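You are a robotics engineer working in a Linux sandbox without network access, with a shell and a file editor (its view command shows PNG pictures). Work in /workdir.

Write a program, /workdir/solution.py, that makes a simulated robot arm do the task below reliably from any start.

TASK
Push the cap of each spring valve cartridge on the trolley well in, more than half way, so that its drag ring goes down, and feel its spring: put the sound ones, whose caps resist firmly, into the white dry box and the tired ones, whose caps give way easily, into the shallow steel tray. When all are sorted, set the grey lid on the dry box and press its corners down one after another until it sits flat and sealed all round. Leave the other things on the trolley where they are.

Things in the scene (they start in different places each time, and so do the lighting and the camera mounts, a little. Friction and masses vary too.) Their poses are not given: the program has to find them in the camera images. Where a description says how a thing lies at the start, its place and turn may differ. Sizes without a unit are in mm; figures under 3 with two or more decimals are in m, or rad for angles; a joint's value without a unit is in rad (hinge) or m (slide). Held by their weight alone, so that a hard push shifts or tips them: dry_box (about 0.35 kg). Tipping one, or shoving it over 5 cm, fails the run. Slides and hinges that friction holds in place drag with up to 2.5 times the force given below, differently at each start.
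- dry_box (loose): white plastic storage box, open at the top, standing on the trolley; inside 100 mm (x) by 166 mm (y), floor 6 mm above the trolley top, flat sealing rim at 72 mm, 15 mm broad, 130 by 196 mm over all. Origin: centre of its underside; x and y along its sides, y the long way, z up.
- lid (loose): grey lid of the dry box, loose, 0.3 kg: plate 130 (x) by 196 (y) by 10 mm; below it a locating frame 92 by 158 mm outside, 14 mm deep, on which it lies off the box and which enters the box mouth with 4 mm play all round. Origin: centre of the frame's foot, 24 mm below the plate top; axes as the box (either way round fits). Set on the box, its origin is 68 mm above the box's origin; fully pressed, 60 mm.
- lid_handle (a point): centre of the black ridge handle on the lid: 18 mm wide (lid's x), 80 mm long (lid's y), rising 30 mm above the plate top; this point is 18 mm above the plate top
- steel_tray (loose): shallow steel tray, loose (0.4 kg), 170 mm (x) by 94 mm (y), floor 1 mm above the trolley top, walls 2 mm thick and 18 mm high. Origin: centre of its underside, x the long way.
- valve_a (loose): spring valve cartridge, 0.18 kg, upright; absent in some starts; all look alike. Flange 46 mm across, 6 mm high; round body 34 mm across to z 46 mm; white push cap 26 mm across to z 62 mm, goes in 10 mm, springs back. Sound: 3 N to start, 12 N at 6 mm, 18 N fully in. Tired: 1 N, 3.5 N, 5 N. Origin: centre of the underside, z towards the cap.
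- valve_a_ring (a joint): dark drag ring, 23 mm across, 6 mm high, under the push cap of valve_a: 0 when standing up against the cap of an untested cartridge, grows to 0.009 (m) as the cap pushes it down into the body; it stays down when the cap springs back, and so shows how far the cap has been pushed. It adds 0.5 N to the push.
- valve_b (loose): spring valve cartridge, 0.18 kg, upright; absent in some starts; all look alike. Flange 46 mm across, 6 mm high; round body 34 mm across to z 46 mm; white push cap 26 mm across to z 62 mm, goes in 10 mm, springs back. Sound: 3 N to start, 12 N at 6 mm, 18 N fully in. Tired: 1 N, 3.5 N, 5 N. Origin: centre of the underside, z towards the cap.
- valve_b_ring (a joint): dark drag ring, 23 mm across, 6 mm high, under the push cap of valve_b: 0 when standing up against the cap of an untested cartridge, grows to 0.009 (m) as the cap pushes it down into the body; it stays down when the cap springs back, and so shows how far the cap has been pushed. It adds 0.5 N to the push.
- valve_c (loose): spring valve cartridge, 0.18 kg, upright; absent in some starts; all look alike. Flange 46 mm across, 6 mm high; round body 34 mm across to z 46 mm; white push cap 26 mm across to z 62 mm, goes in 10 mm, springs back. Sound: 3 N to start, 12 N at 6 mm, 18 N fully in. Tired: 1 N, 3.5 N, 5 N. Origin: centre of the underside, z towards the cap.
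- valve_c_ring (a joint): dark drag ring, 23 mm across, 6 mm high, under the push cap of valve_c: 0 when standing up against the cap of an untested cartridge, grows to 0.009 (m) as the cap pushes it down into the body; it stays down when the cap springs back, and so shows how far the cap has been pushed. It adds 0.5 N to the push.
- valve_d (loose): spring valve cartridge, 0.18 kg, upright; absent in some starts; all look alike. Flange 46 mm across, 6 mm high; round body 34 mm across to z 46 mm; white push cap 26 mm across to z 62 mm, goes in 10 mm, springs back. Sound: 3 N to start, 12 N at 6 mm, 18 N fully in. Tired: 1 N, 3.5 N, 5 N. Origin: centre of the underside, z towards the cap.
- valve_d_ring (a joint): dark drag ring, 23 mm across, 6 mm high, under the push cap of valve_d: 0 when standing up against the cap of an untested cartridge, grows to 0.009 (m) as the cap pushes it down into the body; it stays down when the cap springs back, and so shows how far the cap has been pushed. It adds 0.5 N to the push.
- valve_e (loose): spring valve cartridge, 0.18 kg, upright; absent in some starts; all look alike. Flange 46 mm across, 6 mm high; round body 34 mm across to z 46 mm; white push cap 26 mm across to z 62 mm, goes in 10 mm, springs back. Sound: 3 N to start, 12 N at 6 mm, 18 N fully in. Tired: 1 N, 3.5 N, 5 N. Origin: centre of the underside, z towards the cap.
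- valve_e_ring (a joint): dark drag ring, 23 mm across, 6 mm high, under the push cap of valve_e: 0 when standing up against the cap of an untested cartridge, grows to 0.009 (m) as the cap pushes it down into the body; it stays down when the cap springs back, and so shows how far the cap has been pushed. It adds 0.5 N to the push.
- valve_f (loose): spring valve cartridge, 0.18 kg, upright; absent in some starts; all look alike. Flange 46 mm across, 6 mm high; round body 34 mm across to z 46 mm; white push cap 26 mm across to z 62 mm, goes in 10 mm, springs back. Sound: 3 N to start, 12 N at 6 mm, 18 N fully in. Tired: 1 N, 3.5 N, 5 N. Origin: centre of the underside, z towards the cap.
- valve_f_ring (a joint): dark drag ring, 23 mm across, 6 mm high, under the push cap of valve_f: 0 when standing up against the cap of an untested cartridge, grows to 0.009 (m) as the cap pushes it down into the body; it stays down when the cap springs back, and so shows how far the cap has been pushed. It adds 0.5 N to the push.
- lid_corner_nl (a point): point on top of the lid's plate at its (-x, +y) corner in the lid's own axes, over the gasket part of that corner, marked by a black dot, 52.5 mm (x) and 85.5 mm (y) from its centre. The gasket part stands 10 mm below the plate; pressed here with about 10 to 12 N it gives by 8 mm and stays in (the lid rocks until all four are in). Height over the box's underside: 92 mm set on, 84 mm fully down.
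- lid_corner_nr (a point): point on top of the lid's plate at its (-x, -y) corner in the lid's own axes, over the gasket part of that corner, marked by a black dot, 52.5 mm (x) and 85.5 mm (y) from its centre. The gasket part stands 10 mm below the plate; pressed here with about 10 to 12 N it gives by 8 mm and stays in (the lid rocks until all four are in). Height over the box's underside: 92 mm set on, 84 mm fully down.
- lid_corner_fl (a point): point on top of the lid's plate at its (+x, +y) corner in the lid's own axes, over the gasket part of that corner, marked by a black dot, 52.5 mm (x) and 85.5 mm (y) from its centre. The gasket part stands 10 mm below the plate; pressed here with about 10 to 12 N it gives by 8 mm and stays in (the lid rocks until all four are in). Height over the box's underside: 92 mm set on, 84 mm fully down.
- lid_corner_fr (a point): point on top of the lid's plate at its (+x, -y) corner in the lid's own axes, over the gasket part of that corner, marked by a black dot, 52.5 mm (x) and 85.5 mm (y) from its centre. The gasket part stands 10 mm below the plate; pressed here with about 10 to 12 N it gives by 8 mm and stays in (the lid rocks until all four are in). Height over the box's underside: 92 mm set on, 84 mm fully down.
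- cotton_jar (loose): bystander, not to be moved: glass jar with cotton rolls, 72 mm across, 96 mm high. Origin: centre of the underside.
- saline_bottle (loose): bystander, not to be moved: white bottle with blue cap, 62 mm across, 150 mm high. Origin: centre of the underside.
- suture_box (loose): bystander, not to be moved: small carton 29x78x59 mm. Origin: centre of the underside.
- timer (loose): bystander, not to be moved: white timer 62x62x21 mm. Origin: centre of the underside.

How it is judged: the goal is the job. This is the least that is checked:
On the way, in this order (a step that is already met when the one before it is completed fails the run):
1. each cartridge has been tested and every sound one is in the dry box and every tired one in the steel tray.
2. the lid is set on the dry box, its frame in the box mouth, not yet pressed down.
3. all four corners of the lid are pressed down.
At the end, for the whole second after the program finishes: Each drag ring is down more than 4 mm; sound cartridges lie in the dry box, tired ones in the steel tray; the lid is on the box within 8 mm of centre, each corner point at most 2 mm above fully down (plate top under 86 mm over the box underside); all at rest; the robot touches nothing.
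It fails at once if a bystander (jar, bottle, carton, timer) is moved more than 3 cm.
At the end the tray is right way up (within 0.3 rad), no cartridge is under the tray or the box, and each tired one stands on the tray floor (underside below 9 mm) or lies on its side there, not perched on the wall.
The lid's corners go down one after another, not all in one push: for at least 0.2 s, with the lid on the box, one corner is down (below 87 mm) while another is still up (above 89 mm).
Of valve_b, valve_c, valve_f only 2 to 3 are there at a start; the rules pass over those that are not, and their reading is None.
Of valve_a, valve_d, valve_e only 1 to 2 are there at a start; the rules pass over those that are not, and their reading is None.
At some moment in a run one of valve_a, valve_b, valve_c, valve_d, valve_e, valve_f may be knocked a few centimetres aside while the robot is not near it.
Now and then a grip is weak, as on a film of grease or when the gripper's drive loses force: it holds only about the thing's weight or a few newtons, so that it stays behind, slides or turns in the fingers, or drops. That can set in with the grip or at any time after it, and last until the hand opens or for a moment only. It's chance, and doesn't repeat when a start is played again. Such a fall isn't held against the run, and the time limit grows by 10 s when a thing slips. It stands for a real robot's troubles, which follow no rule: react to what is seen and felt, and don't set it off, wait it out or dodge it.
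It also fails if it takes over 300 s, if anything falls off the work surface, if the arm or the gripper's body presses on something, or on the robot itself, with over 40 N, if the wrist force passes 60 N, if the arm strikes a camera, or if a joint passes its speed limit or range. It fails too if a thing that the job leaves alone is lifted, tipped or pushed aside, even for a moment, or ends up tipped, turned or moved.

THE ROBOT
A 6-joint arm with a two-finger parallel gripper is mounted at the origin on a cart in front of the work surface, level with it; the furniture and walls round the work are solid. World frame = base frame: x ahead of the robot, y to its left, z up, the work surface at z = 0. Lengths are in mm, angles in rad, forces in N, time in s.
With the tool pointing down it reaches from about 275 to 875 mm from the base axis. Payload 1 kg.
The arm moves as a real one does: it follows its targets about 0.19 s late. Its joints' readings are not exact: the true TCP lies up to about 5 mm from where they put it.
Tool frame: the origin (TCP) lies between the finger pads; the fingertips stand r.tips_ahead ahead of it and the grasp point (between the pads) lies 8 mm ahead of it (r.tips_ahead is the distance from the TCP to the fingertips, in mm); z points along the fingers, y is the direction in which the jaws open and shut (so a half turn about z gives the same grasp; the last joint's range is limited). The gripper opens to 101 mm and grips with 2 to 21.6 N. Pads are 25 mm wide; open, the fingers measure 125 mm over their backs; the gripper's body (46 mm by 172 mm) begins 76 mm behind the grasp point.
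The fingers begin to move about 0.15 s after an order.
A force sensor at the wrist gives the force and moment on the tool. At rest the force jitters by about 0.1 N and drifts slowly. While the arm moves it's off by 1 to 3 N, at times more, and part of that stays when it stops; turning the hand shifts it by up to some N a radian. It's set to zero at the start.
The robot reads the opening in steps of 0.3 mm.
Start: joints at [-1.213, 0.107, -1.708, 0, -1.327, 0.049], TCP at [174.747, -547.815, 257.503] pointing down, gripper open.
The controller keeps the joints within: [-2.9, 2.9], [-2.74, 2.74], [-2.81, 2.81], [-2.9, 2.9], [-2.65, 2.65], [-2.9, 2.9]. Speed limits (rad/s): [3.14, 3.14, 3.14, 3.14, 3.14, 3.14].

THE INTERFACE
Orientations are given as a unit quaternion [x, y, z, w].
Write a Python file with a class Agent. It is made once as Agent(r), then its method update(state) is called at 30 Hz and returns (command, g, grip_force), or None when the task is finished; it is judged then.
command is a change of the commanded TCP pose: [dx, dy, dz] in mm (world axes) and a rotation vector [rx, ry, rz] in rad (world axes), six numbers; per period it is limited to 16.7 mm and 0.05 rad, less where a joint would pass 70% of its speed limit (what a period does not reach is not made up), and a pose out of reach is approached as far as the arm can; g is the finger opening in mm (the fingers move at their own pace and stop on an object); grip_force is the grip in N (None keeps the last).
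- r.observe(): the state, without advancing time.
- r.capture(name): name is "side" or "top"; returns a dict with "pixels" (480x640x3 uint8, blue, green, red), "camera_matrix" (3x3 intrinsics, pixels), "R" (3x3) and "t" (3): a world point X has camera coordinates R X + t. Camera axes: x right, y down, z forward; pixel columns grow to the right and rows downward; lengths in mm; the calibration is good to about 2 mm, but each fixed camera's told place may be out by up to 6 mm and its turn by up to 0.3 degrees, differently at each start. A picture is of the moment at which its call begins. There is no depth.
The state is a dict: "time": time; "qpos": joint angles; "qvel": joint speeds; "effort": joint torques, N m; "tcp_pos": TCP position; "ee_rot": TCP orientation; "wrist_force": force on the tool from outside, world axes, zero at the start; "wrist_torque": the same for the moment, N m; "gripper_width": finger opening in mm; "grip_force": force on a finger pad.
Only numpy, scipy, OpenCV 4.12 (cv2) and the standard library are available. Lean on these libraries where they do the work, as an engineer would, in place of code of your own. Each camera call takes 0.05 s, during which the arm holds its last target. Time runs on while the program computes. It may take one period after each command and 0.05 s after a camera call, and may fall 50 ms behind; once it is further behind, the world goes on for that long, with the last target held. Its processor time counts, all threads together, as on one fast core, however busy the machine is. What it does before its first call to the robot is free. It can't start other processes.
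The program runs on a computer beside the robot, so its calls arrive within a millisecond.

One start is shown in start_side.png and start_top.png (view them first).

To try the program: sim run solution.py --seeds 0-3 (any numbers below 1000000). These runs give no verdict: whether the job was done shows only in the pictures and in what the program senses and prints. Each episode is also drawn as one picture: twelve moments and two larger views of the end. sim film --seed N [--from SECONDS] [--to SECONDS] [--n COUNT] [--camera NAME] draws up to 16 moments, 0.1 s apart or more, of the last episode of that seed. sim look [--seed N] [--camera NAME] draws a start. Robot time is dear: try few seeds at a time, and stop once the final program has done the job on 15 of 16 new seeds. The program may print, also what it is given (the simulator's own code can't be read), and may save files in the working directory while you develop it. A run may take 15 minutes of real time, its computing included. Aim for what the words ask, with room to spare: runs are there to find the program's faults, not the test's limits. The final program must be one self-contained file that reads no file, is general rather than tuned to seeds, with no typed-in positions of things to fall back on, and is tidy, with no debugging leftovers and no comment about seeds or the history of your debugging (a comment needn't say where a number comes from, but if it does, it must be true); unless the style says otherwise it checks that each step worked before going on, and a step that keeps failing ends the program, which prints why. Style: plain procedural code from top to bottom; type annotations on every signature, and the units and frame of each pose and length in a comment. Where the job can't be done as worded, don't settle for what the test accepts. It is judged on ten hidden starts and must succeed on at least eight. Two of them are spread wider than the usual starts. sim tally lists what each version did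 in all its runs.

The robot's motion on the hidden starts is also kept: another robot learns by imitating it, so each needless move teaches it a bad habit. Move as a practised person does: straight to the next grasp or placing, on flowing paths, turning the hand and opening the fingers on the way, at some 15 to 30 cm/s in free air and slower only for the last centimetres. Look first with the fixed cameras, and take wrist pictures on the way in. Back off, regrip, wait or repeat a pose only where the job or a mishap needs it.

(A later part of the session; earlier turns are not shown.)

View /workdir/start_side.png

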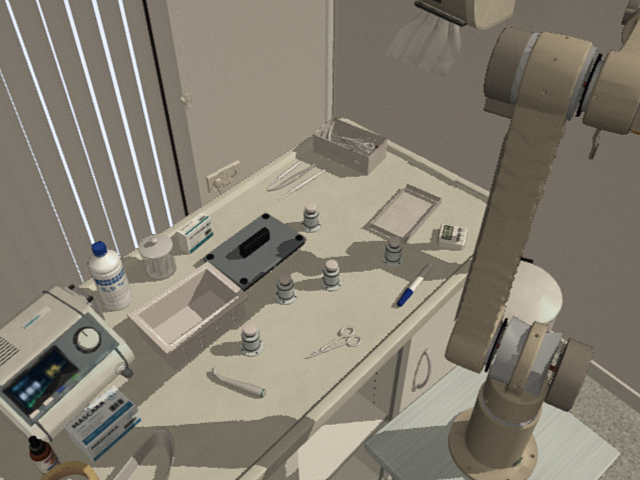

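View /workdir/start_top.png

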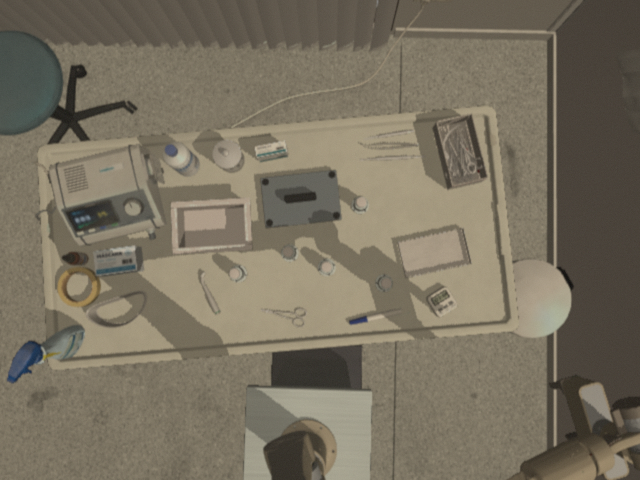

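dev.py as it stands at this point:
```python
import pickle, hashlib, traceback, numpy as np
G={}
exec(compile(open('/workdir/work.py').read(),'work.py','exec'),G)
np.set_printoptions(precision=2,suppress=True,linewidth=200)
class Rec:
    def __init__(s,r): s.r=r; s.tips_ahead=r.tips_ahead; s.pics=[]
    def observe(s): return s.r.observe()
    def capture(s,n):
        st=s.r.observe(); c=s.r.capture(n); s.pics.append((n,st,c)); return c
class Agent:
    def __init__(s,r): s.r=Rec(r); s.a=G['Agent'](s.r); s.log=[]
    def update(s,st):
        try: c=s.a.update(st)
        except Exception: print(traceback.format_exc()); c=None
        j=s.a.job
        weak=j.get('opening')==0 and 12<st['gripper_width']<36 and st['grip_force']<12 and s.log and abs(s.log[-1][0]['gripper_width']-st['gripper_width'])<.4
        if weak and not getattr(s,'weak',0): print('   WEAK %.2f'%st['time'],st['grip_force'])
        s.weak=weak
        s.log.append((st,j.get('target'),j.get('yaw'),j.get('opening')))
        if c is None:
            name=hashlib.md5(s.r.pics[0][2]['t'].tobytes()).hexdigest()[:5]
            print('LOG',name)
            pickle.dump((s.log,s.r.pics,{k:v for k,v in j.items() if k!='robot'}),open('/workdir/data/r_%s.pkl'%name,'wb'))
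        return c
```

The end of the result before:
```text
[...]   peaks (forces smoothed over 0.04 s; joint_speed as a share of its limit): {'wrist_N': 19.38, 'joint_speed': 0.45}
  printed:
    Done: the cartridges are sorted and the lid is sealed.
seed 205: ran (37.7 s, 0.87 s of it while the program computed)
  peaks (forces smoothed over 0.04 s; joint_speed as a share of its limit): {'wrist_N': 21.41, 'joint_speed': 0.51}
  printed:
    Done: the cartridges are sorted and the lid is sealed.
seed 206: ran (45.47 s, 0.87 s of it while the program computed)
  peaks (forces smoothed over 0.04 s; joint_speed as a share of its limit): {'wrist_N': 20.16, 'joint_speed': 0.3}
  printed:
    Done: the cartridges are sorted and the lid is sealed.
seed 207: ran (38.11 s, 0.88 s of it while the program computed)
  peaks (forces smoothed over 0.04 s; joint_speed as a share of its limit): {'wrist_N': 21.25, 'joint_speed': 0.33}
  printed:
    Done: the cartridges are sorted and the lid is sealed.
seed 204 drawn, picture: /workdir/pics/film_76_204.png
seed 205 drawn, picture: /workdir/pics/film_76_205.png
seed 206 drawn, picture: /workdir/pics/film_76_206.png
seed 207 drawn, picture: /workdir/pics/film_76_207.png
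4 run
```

```bash
cd /workdir && sim run solution.py --seeds 208-211 | grep -v drawn; sim run solution.py --seeds 212-215 | grep -v drawn
```

```text
seed 208: ran (51.51 s, 0.88 s of it while the program computed)
  peaks (forces smoothed over 0.04 s; joint_speed as a share of its limit): {'wrist_N': 18.46, 'joint_speed': 0.25}
  printed:
    Done: the cartridges are sorted and the lid is sealed.
seed 209: ran (39.06 s, 0.82 s of it while the program computed)
  peaks (forces smoothed over 0.04 s; joint_speed as a share of its limit): {'wrist_N': 20.99, 'joint_speed': 0.5}
  printed:
    Done: the cartridges are sorted and the lid is sealed.
seed 210: ran (37.47 s, 0.83 s of it while the program computed)
  peaks (forces smoothed over 0.04 s; joint_speed as a share of its limit): {'wrist_N': 19.59, 'joint_speed': 0.23}
  printed:
    Done: the cartridges are sorted and the lid is sealed.
seed 211: ran (47.92 s, 0.93 s of it while the program computed)
  peaks (forces smoothed over 0.04 s; joint_speed as a share of its limit): {'wrist_N': 20.48, 'joint_speed': 0.27}
  printed:
    At 8.7 s a cartridge did not touch down where it should.
    Done: the cartridges are sorted and the lid is sealed.
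4 run
seed 212: ran (46.14 s, 0.91 s of it while the program computed)
  peaks (forces smoothed over 0.04 s; joint_speed as a share of its limit): {'wrist_N': 22.63, 'joint_speed': 0.23}
  printed:
    Done: the cartridges are sorted and the lid is sealed.
seed 213: ran (39.32 s, 0.85 s of it while the program computed)
  peaks (forces smoothed over 0.04 s; joint_speed as a share of its limit): {'wrist_N': 20.53, 'joint_speed': 0.24}
  printed:
    Done: the cartridges are sorted and the lid is sealed.
seed 214: ran (39.29 s, 0.92 s of it while the program computed)
  peaks (forces smoothed over 0.04 s; joint_speed as a share of its limit): {'wrist_N': 22.13, 'joint_speed': 0.23}
  printed:
    Done: the cartridges are sorted and the lid is sealed.
seed 215: ran (49.23 s, 1.72 s of it while the program computed)
  peaks (forces smoothed over 0.04 s; joint_speed as a share of its limit): {'wrist_N': 21.11, 'joint_speed': 0.5}
  printed:
    At 27.4 s a cartridge did not touch down where it should.
    At 31.4 s a cartridge is not in sight.
    Done: the cartridges are sorted and the lid is sealed.
4 run
```

```bash
cd /workdir && python3 - <<'EOF'
import cv2,glob,numpy as np
for part,seeds in enumerate((range(200,208),range(208,216))):
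    o=[]
    for s in seeds:
        im=cv2.imread(glob.glob('pics/film_*_%d.png'%s)[-1])
        a=cv2.resize(im[50:190,50:265],(430,280),interpolation=cv2.INTER_CUBIC); b=im[775:1055,700:1130].copy()
        cv2.putText(a,str(s),(5,25),0,.8,(0,0,255),2); o.append(np.hstack([a,b]))
    cv2.imwrite('pics/end%d.png'%part,np.vstack([np.hstack(o[i:i+2]) for i in range(0,8,2)]))
EOF
sim film --seed 211 --from 5.5 --to 13 --n 16; sim film --seed 215 --from 23 --to 35 --n 16; sim tally | tail -30
```

View /workdir/pics/end0.png

View /workdir/pics/end1.png

```text
picture: /workdir/pics/part_2_211.png
picture: /workdir/pics/part_3_215.png
version 1, cap.py: 12 runs, on seeds 0-11; peak wrist force 0 N, highest fall 0 mm, largest shift of a thing to be left alone 0 mm
version 2, ex1.py: 1 runs, on seeds 1; peak wrist force 1 N, highest fall 0 mm, largest shift of a thing to be left alone 0 mm
version 3, dev.py: 9 runs, on seeds 0-6; peak wrist force 38 N, highest fall 1 mm, largest shift of a thing to be left alone 1 mm
version 4, devdrop.py: 9 runs, on seeds 7-11; peak wrist force 41 N, highest fall 84 mm, largest shift of a thing to be left alone 79 mm
version 5, cap.py: 24 runs, on seeds 100-123; peak wrist force 0 N, highest fall 0 mm, largest shift of a thing to be left alone 1 mm
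version 6, devdrop.py: 4 runs, on seeds 112-115; peak wrist force 34 N, highest fall 63 mm, largest shift of a thing to be left alone 0 mm
version 7, devdrop.py: 9 runs, on seeds 115-119; peak wrist force 54 N, highest fall 76 mm, largest shift of a thing to be left alone 0 mm
version 8, solution.py as it stands: 16 runs, on seeds 200-215; peak wrist force 23 N, highest fall 0 mm, largest shift of a thing to be left alone 0 mm
```

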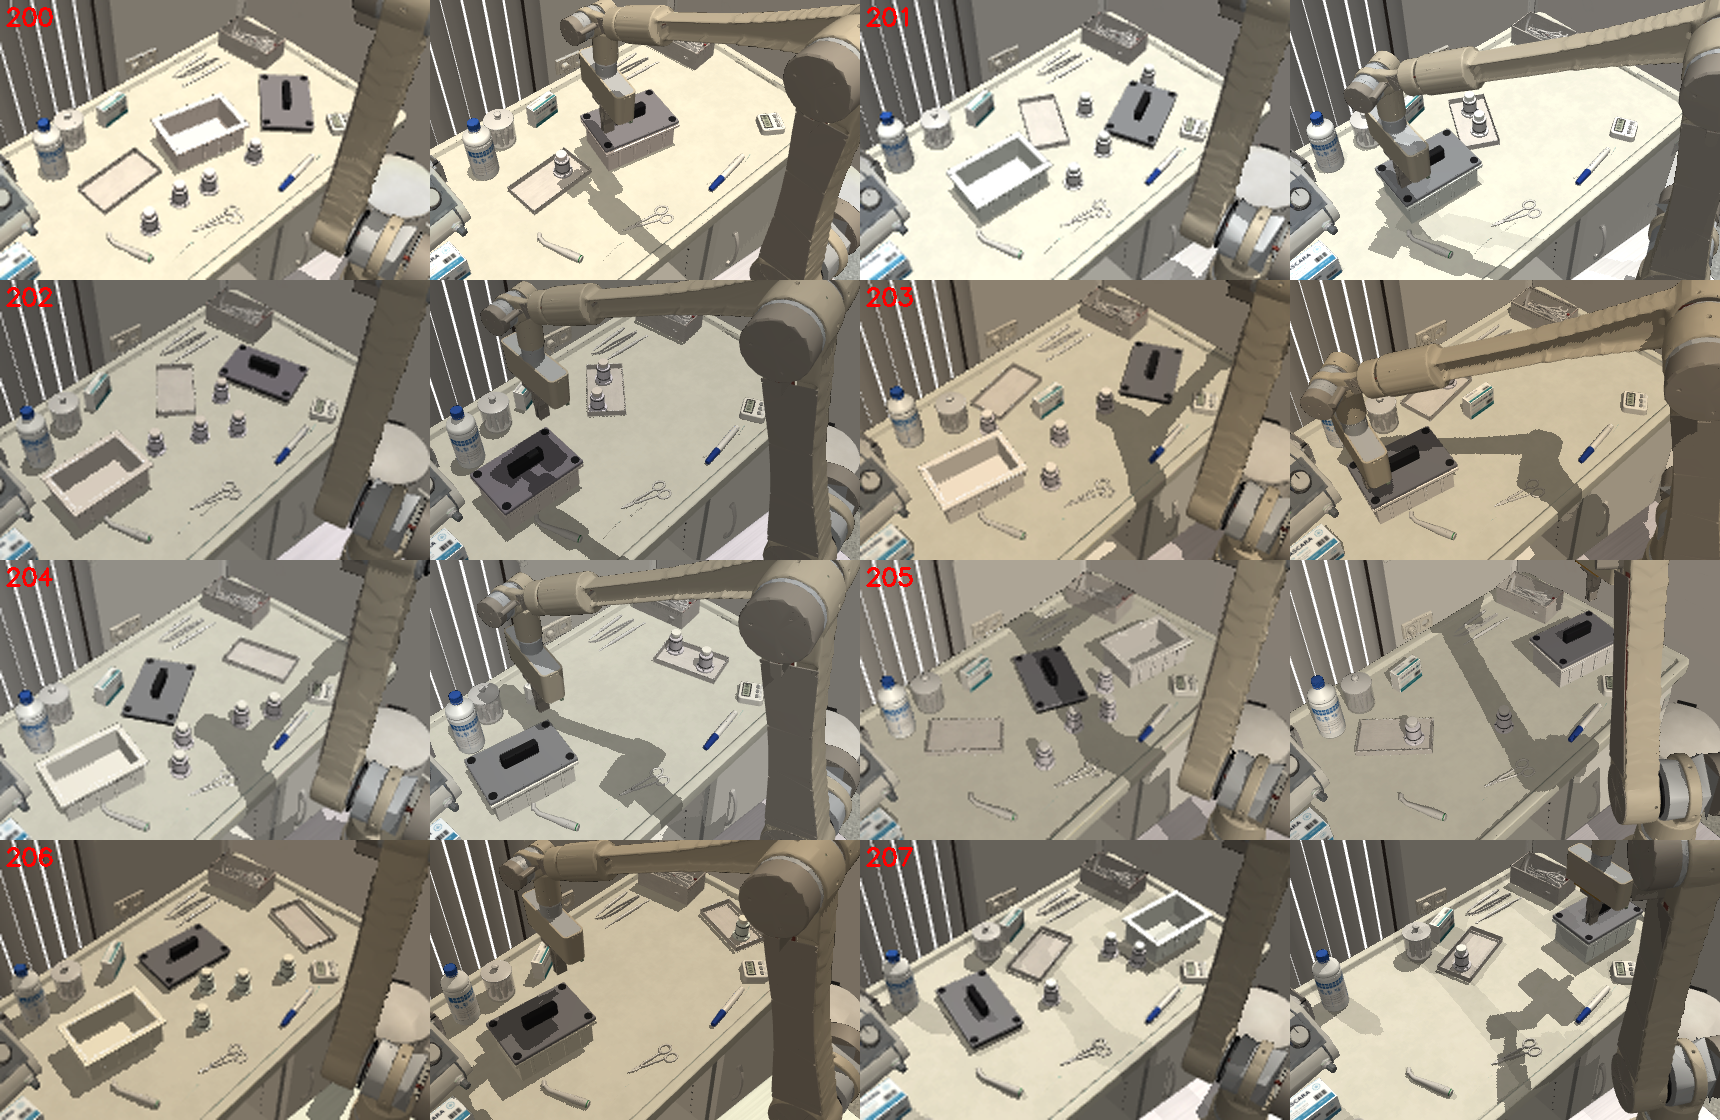

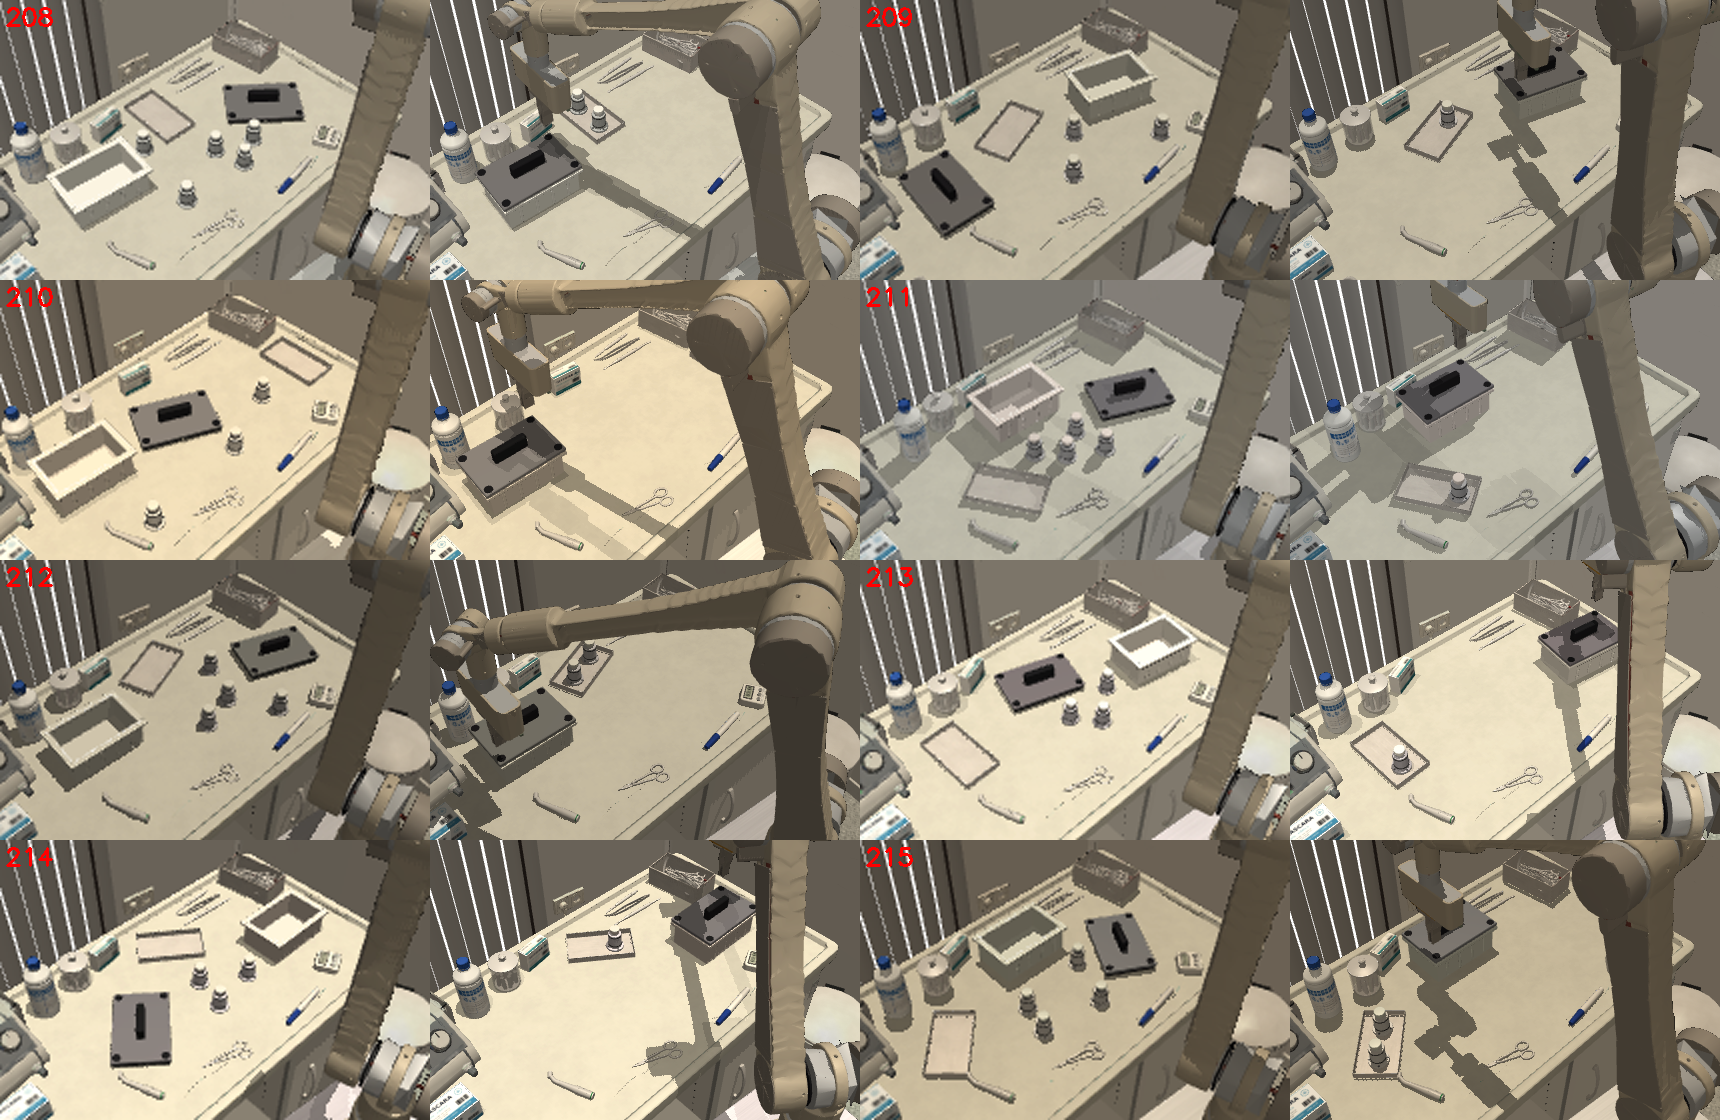

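View /workdir/pics/part_2_211.png

View /workdir/pics/part_3_215.png

```bash
cd /workdir && cp solution.py sol_v8.py; cat cap.py t3.py common.py; sim run dev.py --seeds 205 > out205.txt; head -24 out205.txt; tail -4 out205.txt;  sim run dev.py --seeds 211 > out211.txt; sim run dev.py --seeds 215 > out215.txt; grep -e early -e At -e WEAK -e LOG -e '  v ' out211.txt out215.txt
```

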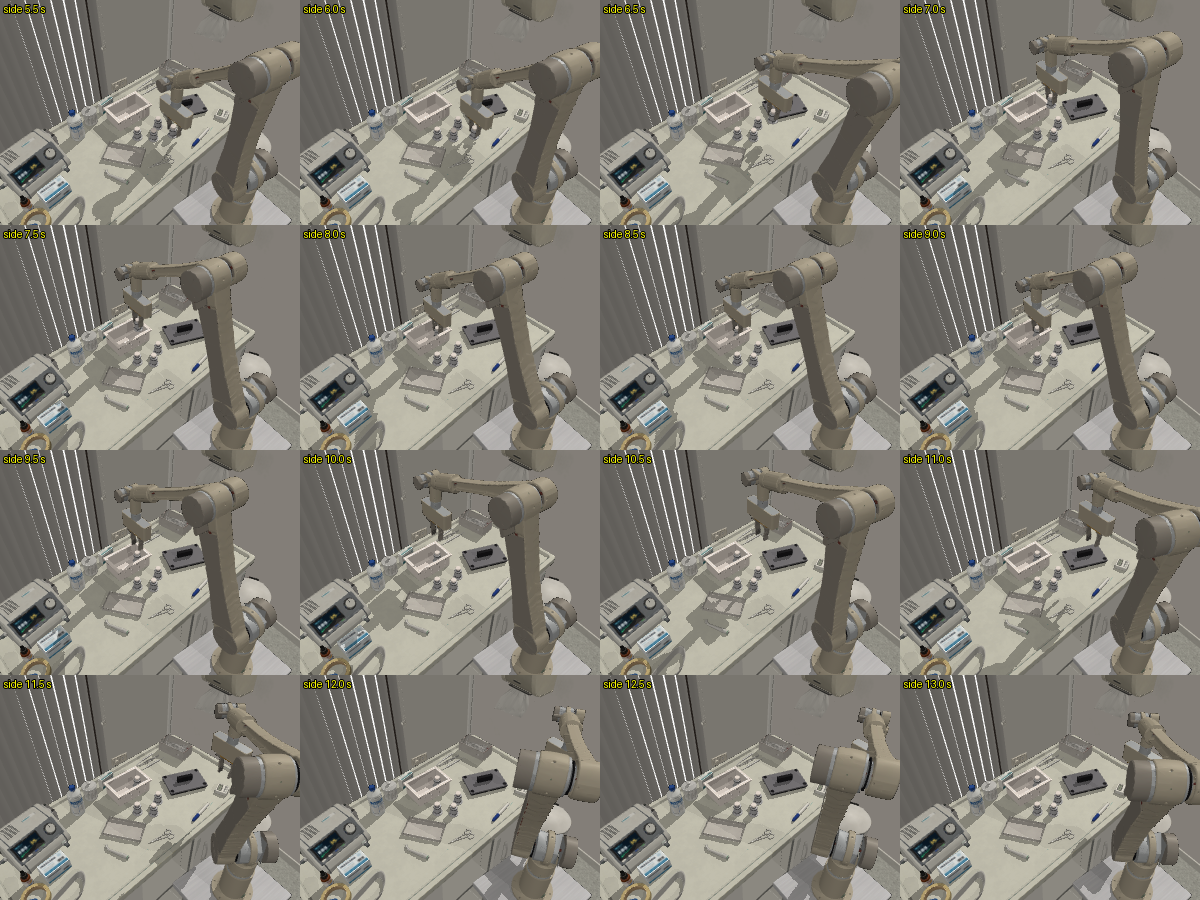

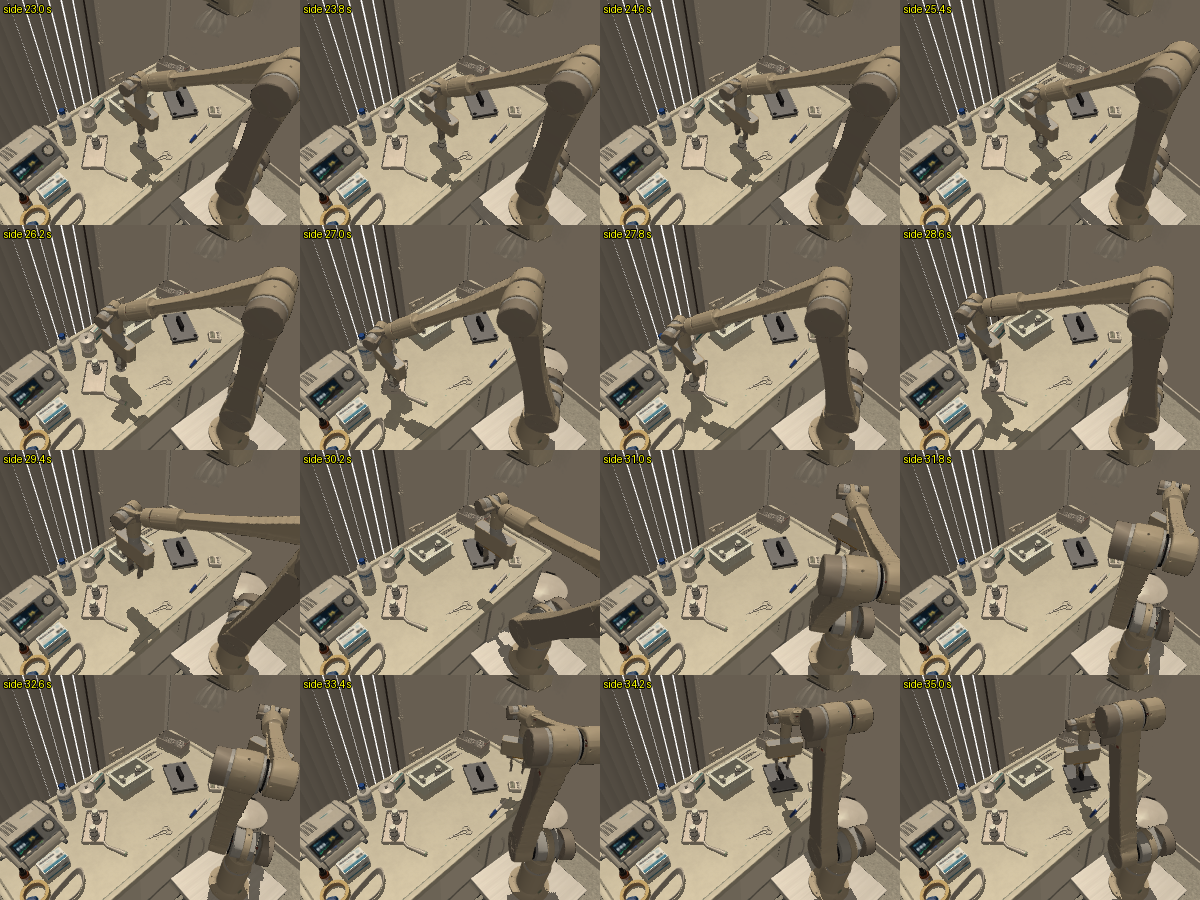

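```text
import pickle, time
class Agent:
    def __init__(s, r): pickle.dump({n:[r.capture(n)] for n in ('side','top')},open('/workdir/data/c_%d.pkl'%time.time_ns(),'wb'))
    def update(s, st): return None
from common import *
import time,re
src=open('work.py').read()
src=re.sub(r"print\('   v .*#DBG","VS.append((side_score,top_score,np.linalg.norm(a-b)))",src)
src=src.replace("print('box',box_score,'tray',tray_score)","BT[:]=box_score,tray_score"); BT=[0,0]
exec(src)
np.set_printoptions(precision=2,suppress=True,linewidth=200)
ims=[]
for i,d in enumerate(load()):
    VS=[]; shots=[d['side'][0],d['top'][0]]
    try: s=read_scene(shots)
    except JobFailed as e: print(i,e); continue
    S,T=map(make_view,shots,s['mends'].values()); V=np.array(VS); ok=V[:,:2].sum(1)>1.18
    print(i,len(s['valves']),np.array(BT),'true min',V[ok,:2].sum(1).min().round(2),'apart',V[ok,2].max().round(1),'false max',V[~ok,:2].sum(1).max().round(2),V[~ok,1].max().round(2),(fit_outline([S],BOX_OUTLINE,s['box'],2)[0]-fit_outline([T],BOX_OUTLINE,s['box'],2)[0])*[1,1,57])
    im=cv2.resize(d['top'][0]['pixels'],None,fx=2,fy=2)
    for o,p in[(BOX_OUTLINE,s['box']),(TRAY_OUTLINE,s['tray'])]+[(circle(x['rounding'],x['height']*.8) if x['rounding'] else rectangle(x['half'],59),x['pose']) for x in s['bystanders']]:
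        for u in project(T,placed(o[::2,:3],p)): cv2.circle(im,tuple(np.rint(u*2+.5).astype(int)),1,(0,0,255),-1)
    for v in s['valves']: cv2.circle(im,tuple(np.rint(project(T,v['middle']+36*UP)*2+.5).astype(int)),4,(0,160,0),-1)
    ims.append(im[230:670,260:1060])
ims=ims[12:]
for k in (0,1): cv2.imwrite('pics/z%d.png'%(k+1),np.vstack([np.hstack(ims[i:i+3]) for i in range(12*k,12*k+12,3)]))
import pickle,glob,numpy as np,cv2
def load():
    return [pickle.load(open(f,'rb')) for f in sorted(glob.glob('/workdir/data/c_*.pkl'))]
seed 205: ran (37.38 s, 0.75 s of it while the program computed)
  peaks (forces smoothed over 0.04 s; joint_speed as a share of its limit): {'wrist_N': 19.7, 'joint_speed': 0.51}
  printed:
    box 0.5431761966740443 tray 0.49304919317330986
       v 0.77 0.58 [-0.22  0.33]
       v 0.78 0.74 [-0.13 -0.22]
       v 0.80 0.66 [-0.19 -0.05]
       v 0.57 0.44 [ 0.25 -1.8 ]
       v 0.16 0.56 [-0.76  4.72]
       v 0.17 0.44 [-4.43  5.02]
       v 0.12 0.52 [2.04 2.78]
       v 0.27 0.47 [ 3.59 -9.84]
          hand [0.  1.2] 0.68 [ 465. -196.  123.]
          learn 2.85 [ 1.8 -1.7] surprise [ 1.8 -1.7]
          felt 4.10 64.5:3.9 63.6:6.6 61.8:9.1 60.4:10.5 59.1:12.3 58.1:14.1 | slide [ 0.1 -0.6]
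       TEST True 10.7 7.8 6.7
          learn 4.20 [2.8] surprise [2.4]
          felt 5.20 68.7:0.0 69.3:0.2 68.7:0.6 62.2:0.9 48.1:-0.4 35.5:-0.3 | slide [-1.3  0.2]
          closed 5.60 33.528000000000006 21.600663363933563
          place [  0. -53.] -0.05 0.00 cost -2.3
          felt 7.60 37.7:1.0 34.2:0.3 33.2:5.8 | slide [ 0.8 -0.3]
          early 0.6
          hand [0.1 1.2] 0.62 [ 462. -149.  114.]
          learn 8.82 [ 2.  -1.6] surprise [0.2 0. ]
    Done: the cartridges are sorted and the lid is sealed.
    LOG 51c65
seed 205 drawn, picture: /workdir/pics/film_85_205.png
1 run
out211.txt:       v 0.78 0.81 [0.21 0.35]
out211.txt:       v 0.76 0.80 [0.06 0.09]
out211.txt:       v 0.76 0.82 [0.19 0.29]
out211.txt:       v 0.73 0.75 [-0.19  0.27]
out211.txt:       v 0.20 0.53 [-5.67  2.19]
out211.txt:       v 0.27 0.47 [-5.39 -1.94]
out211.txt:       v 0.17 0.46 [9.29 0.39]
out211.txt:          early 1.9
out211.txt:          early 1.6
out211.txt:          early 1.1
out211.txt:          early 1.2
out211.txt:    LOG 17d3a
out215.txt:       v 0.76 0.73 [ 0.08 -0.07]
out215.txt:       v 0.70 0.66 [-0.31 -0.07]
out215.txt:       v 0.71 0.59 [-0.11 -0.2 ]
out215.txt:       v 0.60 0.65 [-1.1   1.17]
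out215.txt:       v 0.24 0.37 [4.34 1.27]
out215.txt:       v 0.21 0.45 [-5.29  3.77]
out215.txt:       v 0.21 0.49 [ 1.13 -8.23]
out215.txt:       v 0.30 0.48 [-0.17  3.96]
out215.txt:          early 2.3
out215.txt:          early 1.0
out215.txt:          early 0.9
out215.txt:          early 1.7
out215.txt:    LOG 4a9a8
```

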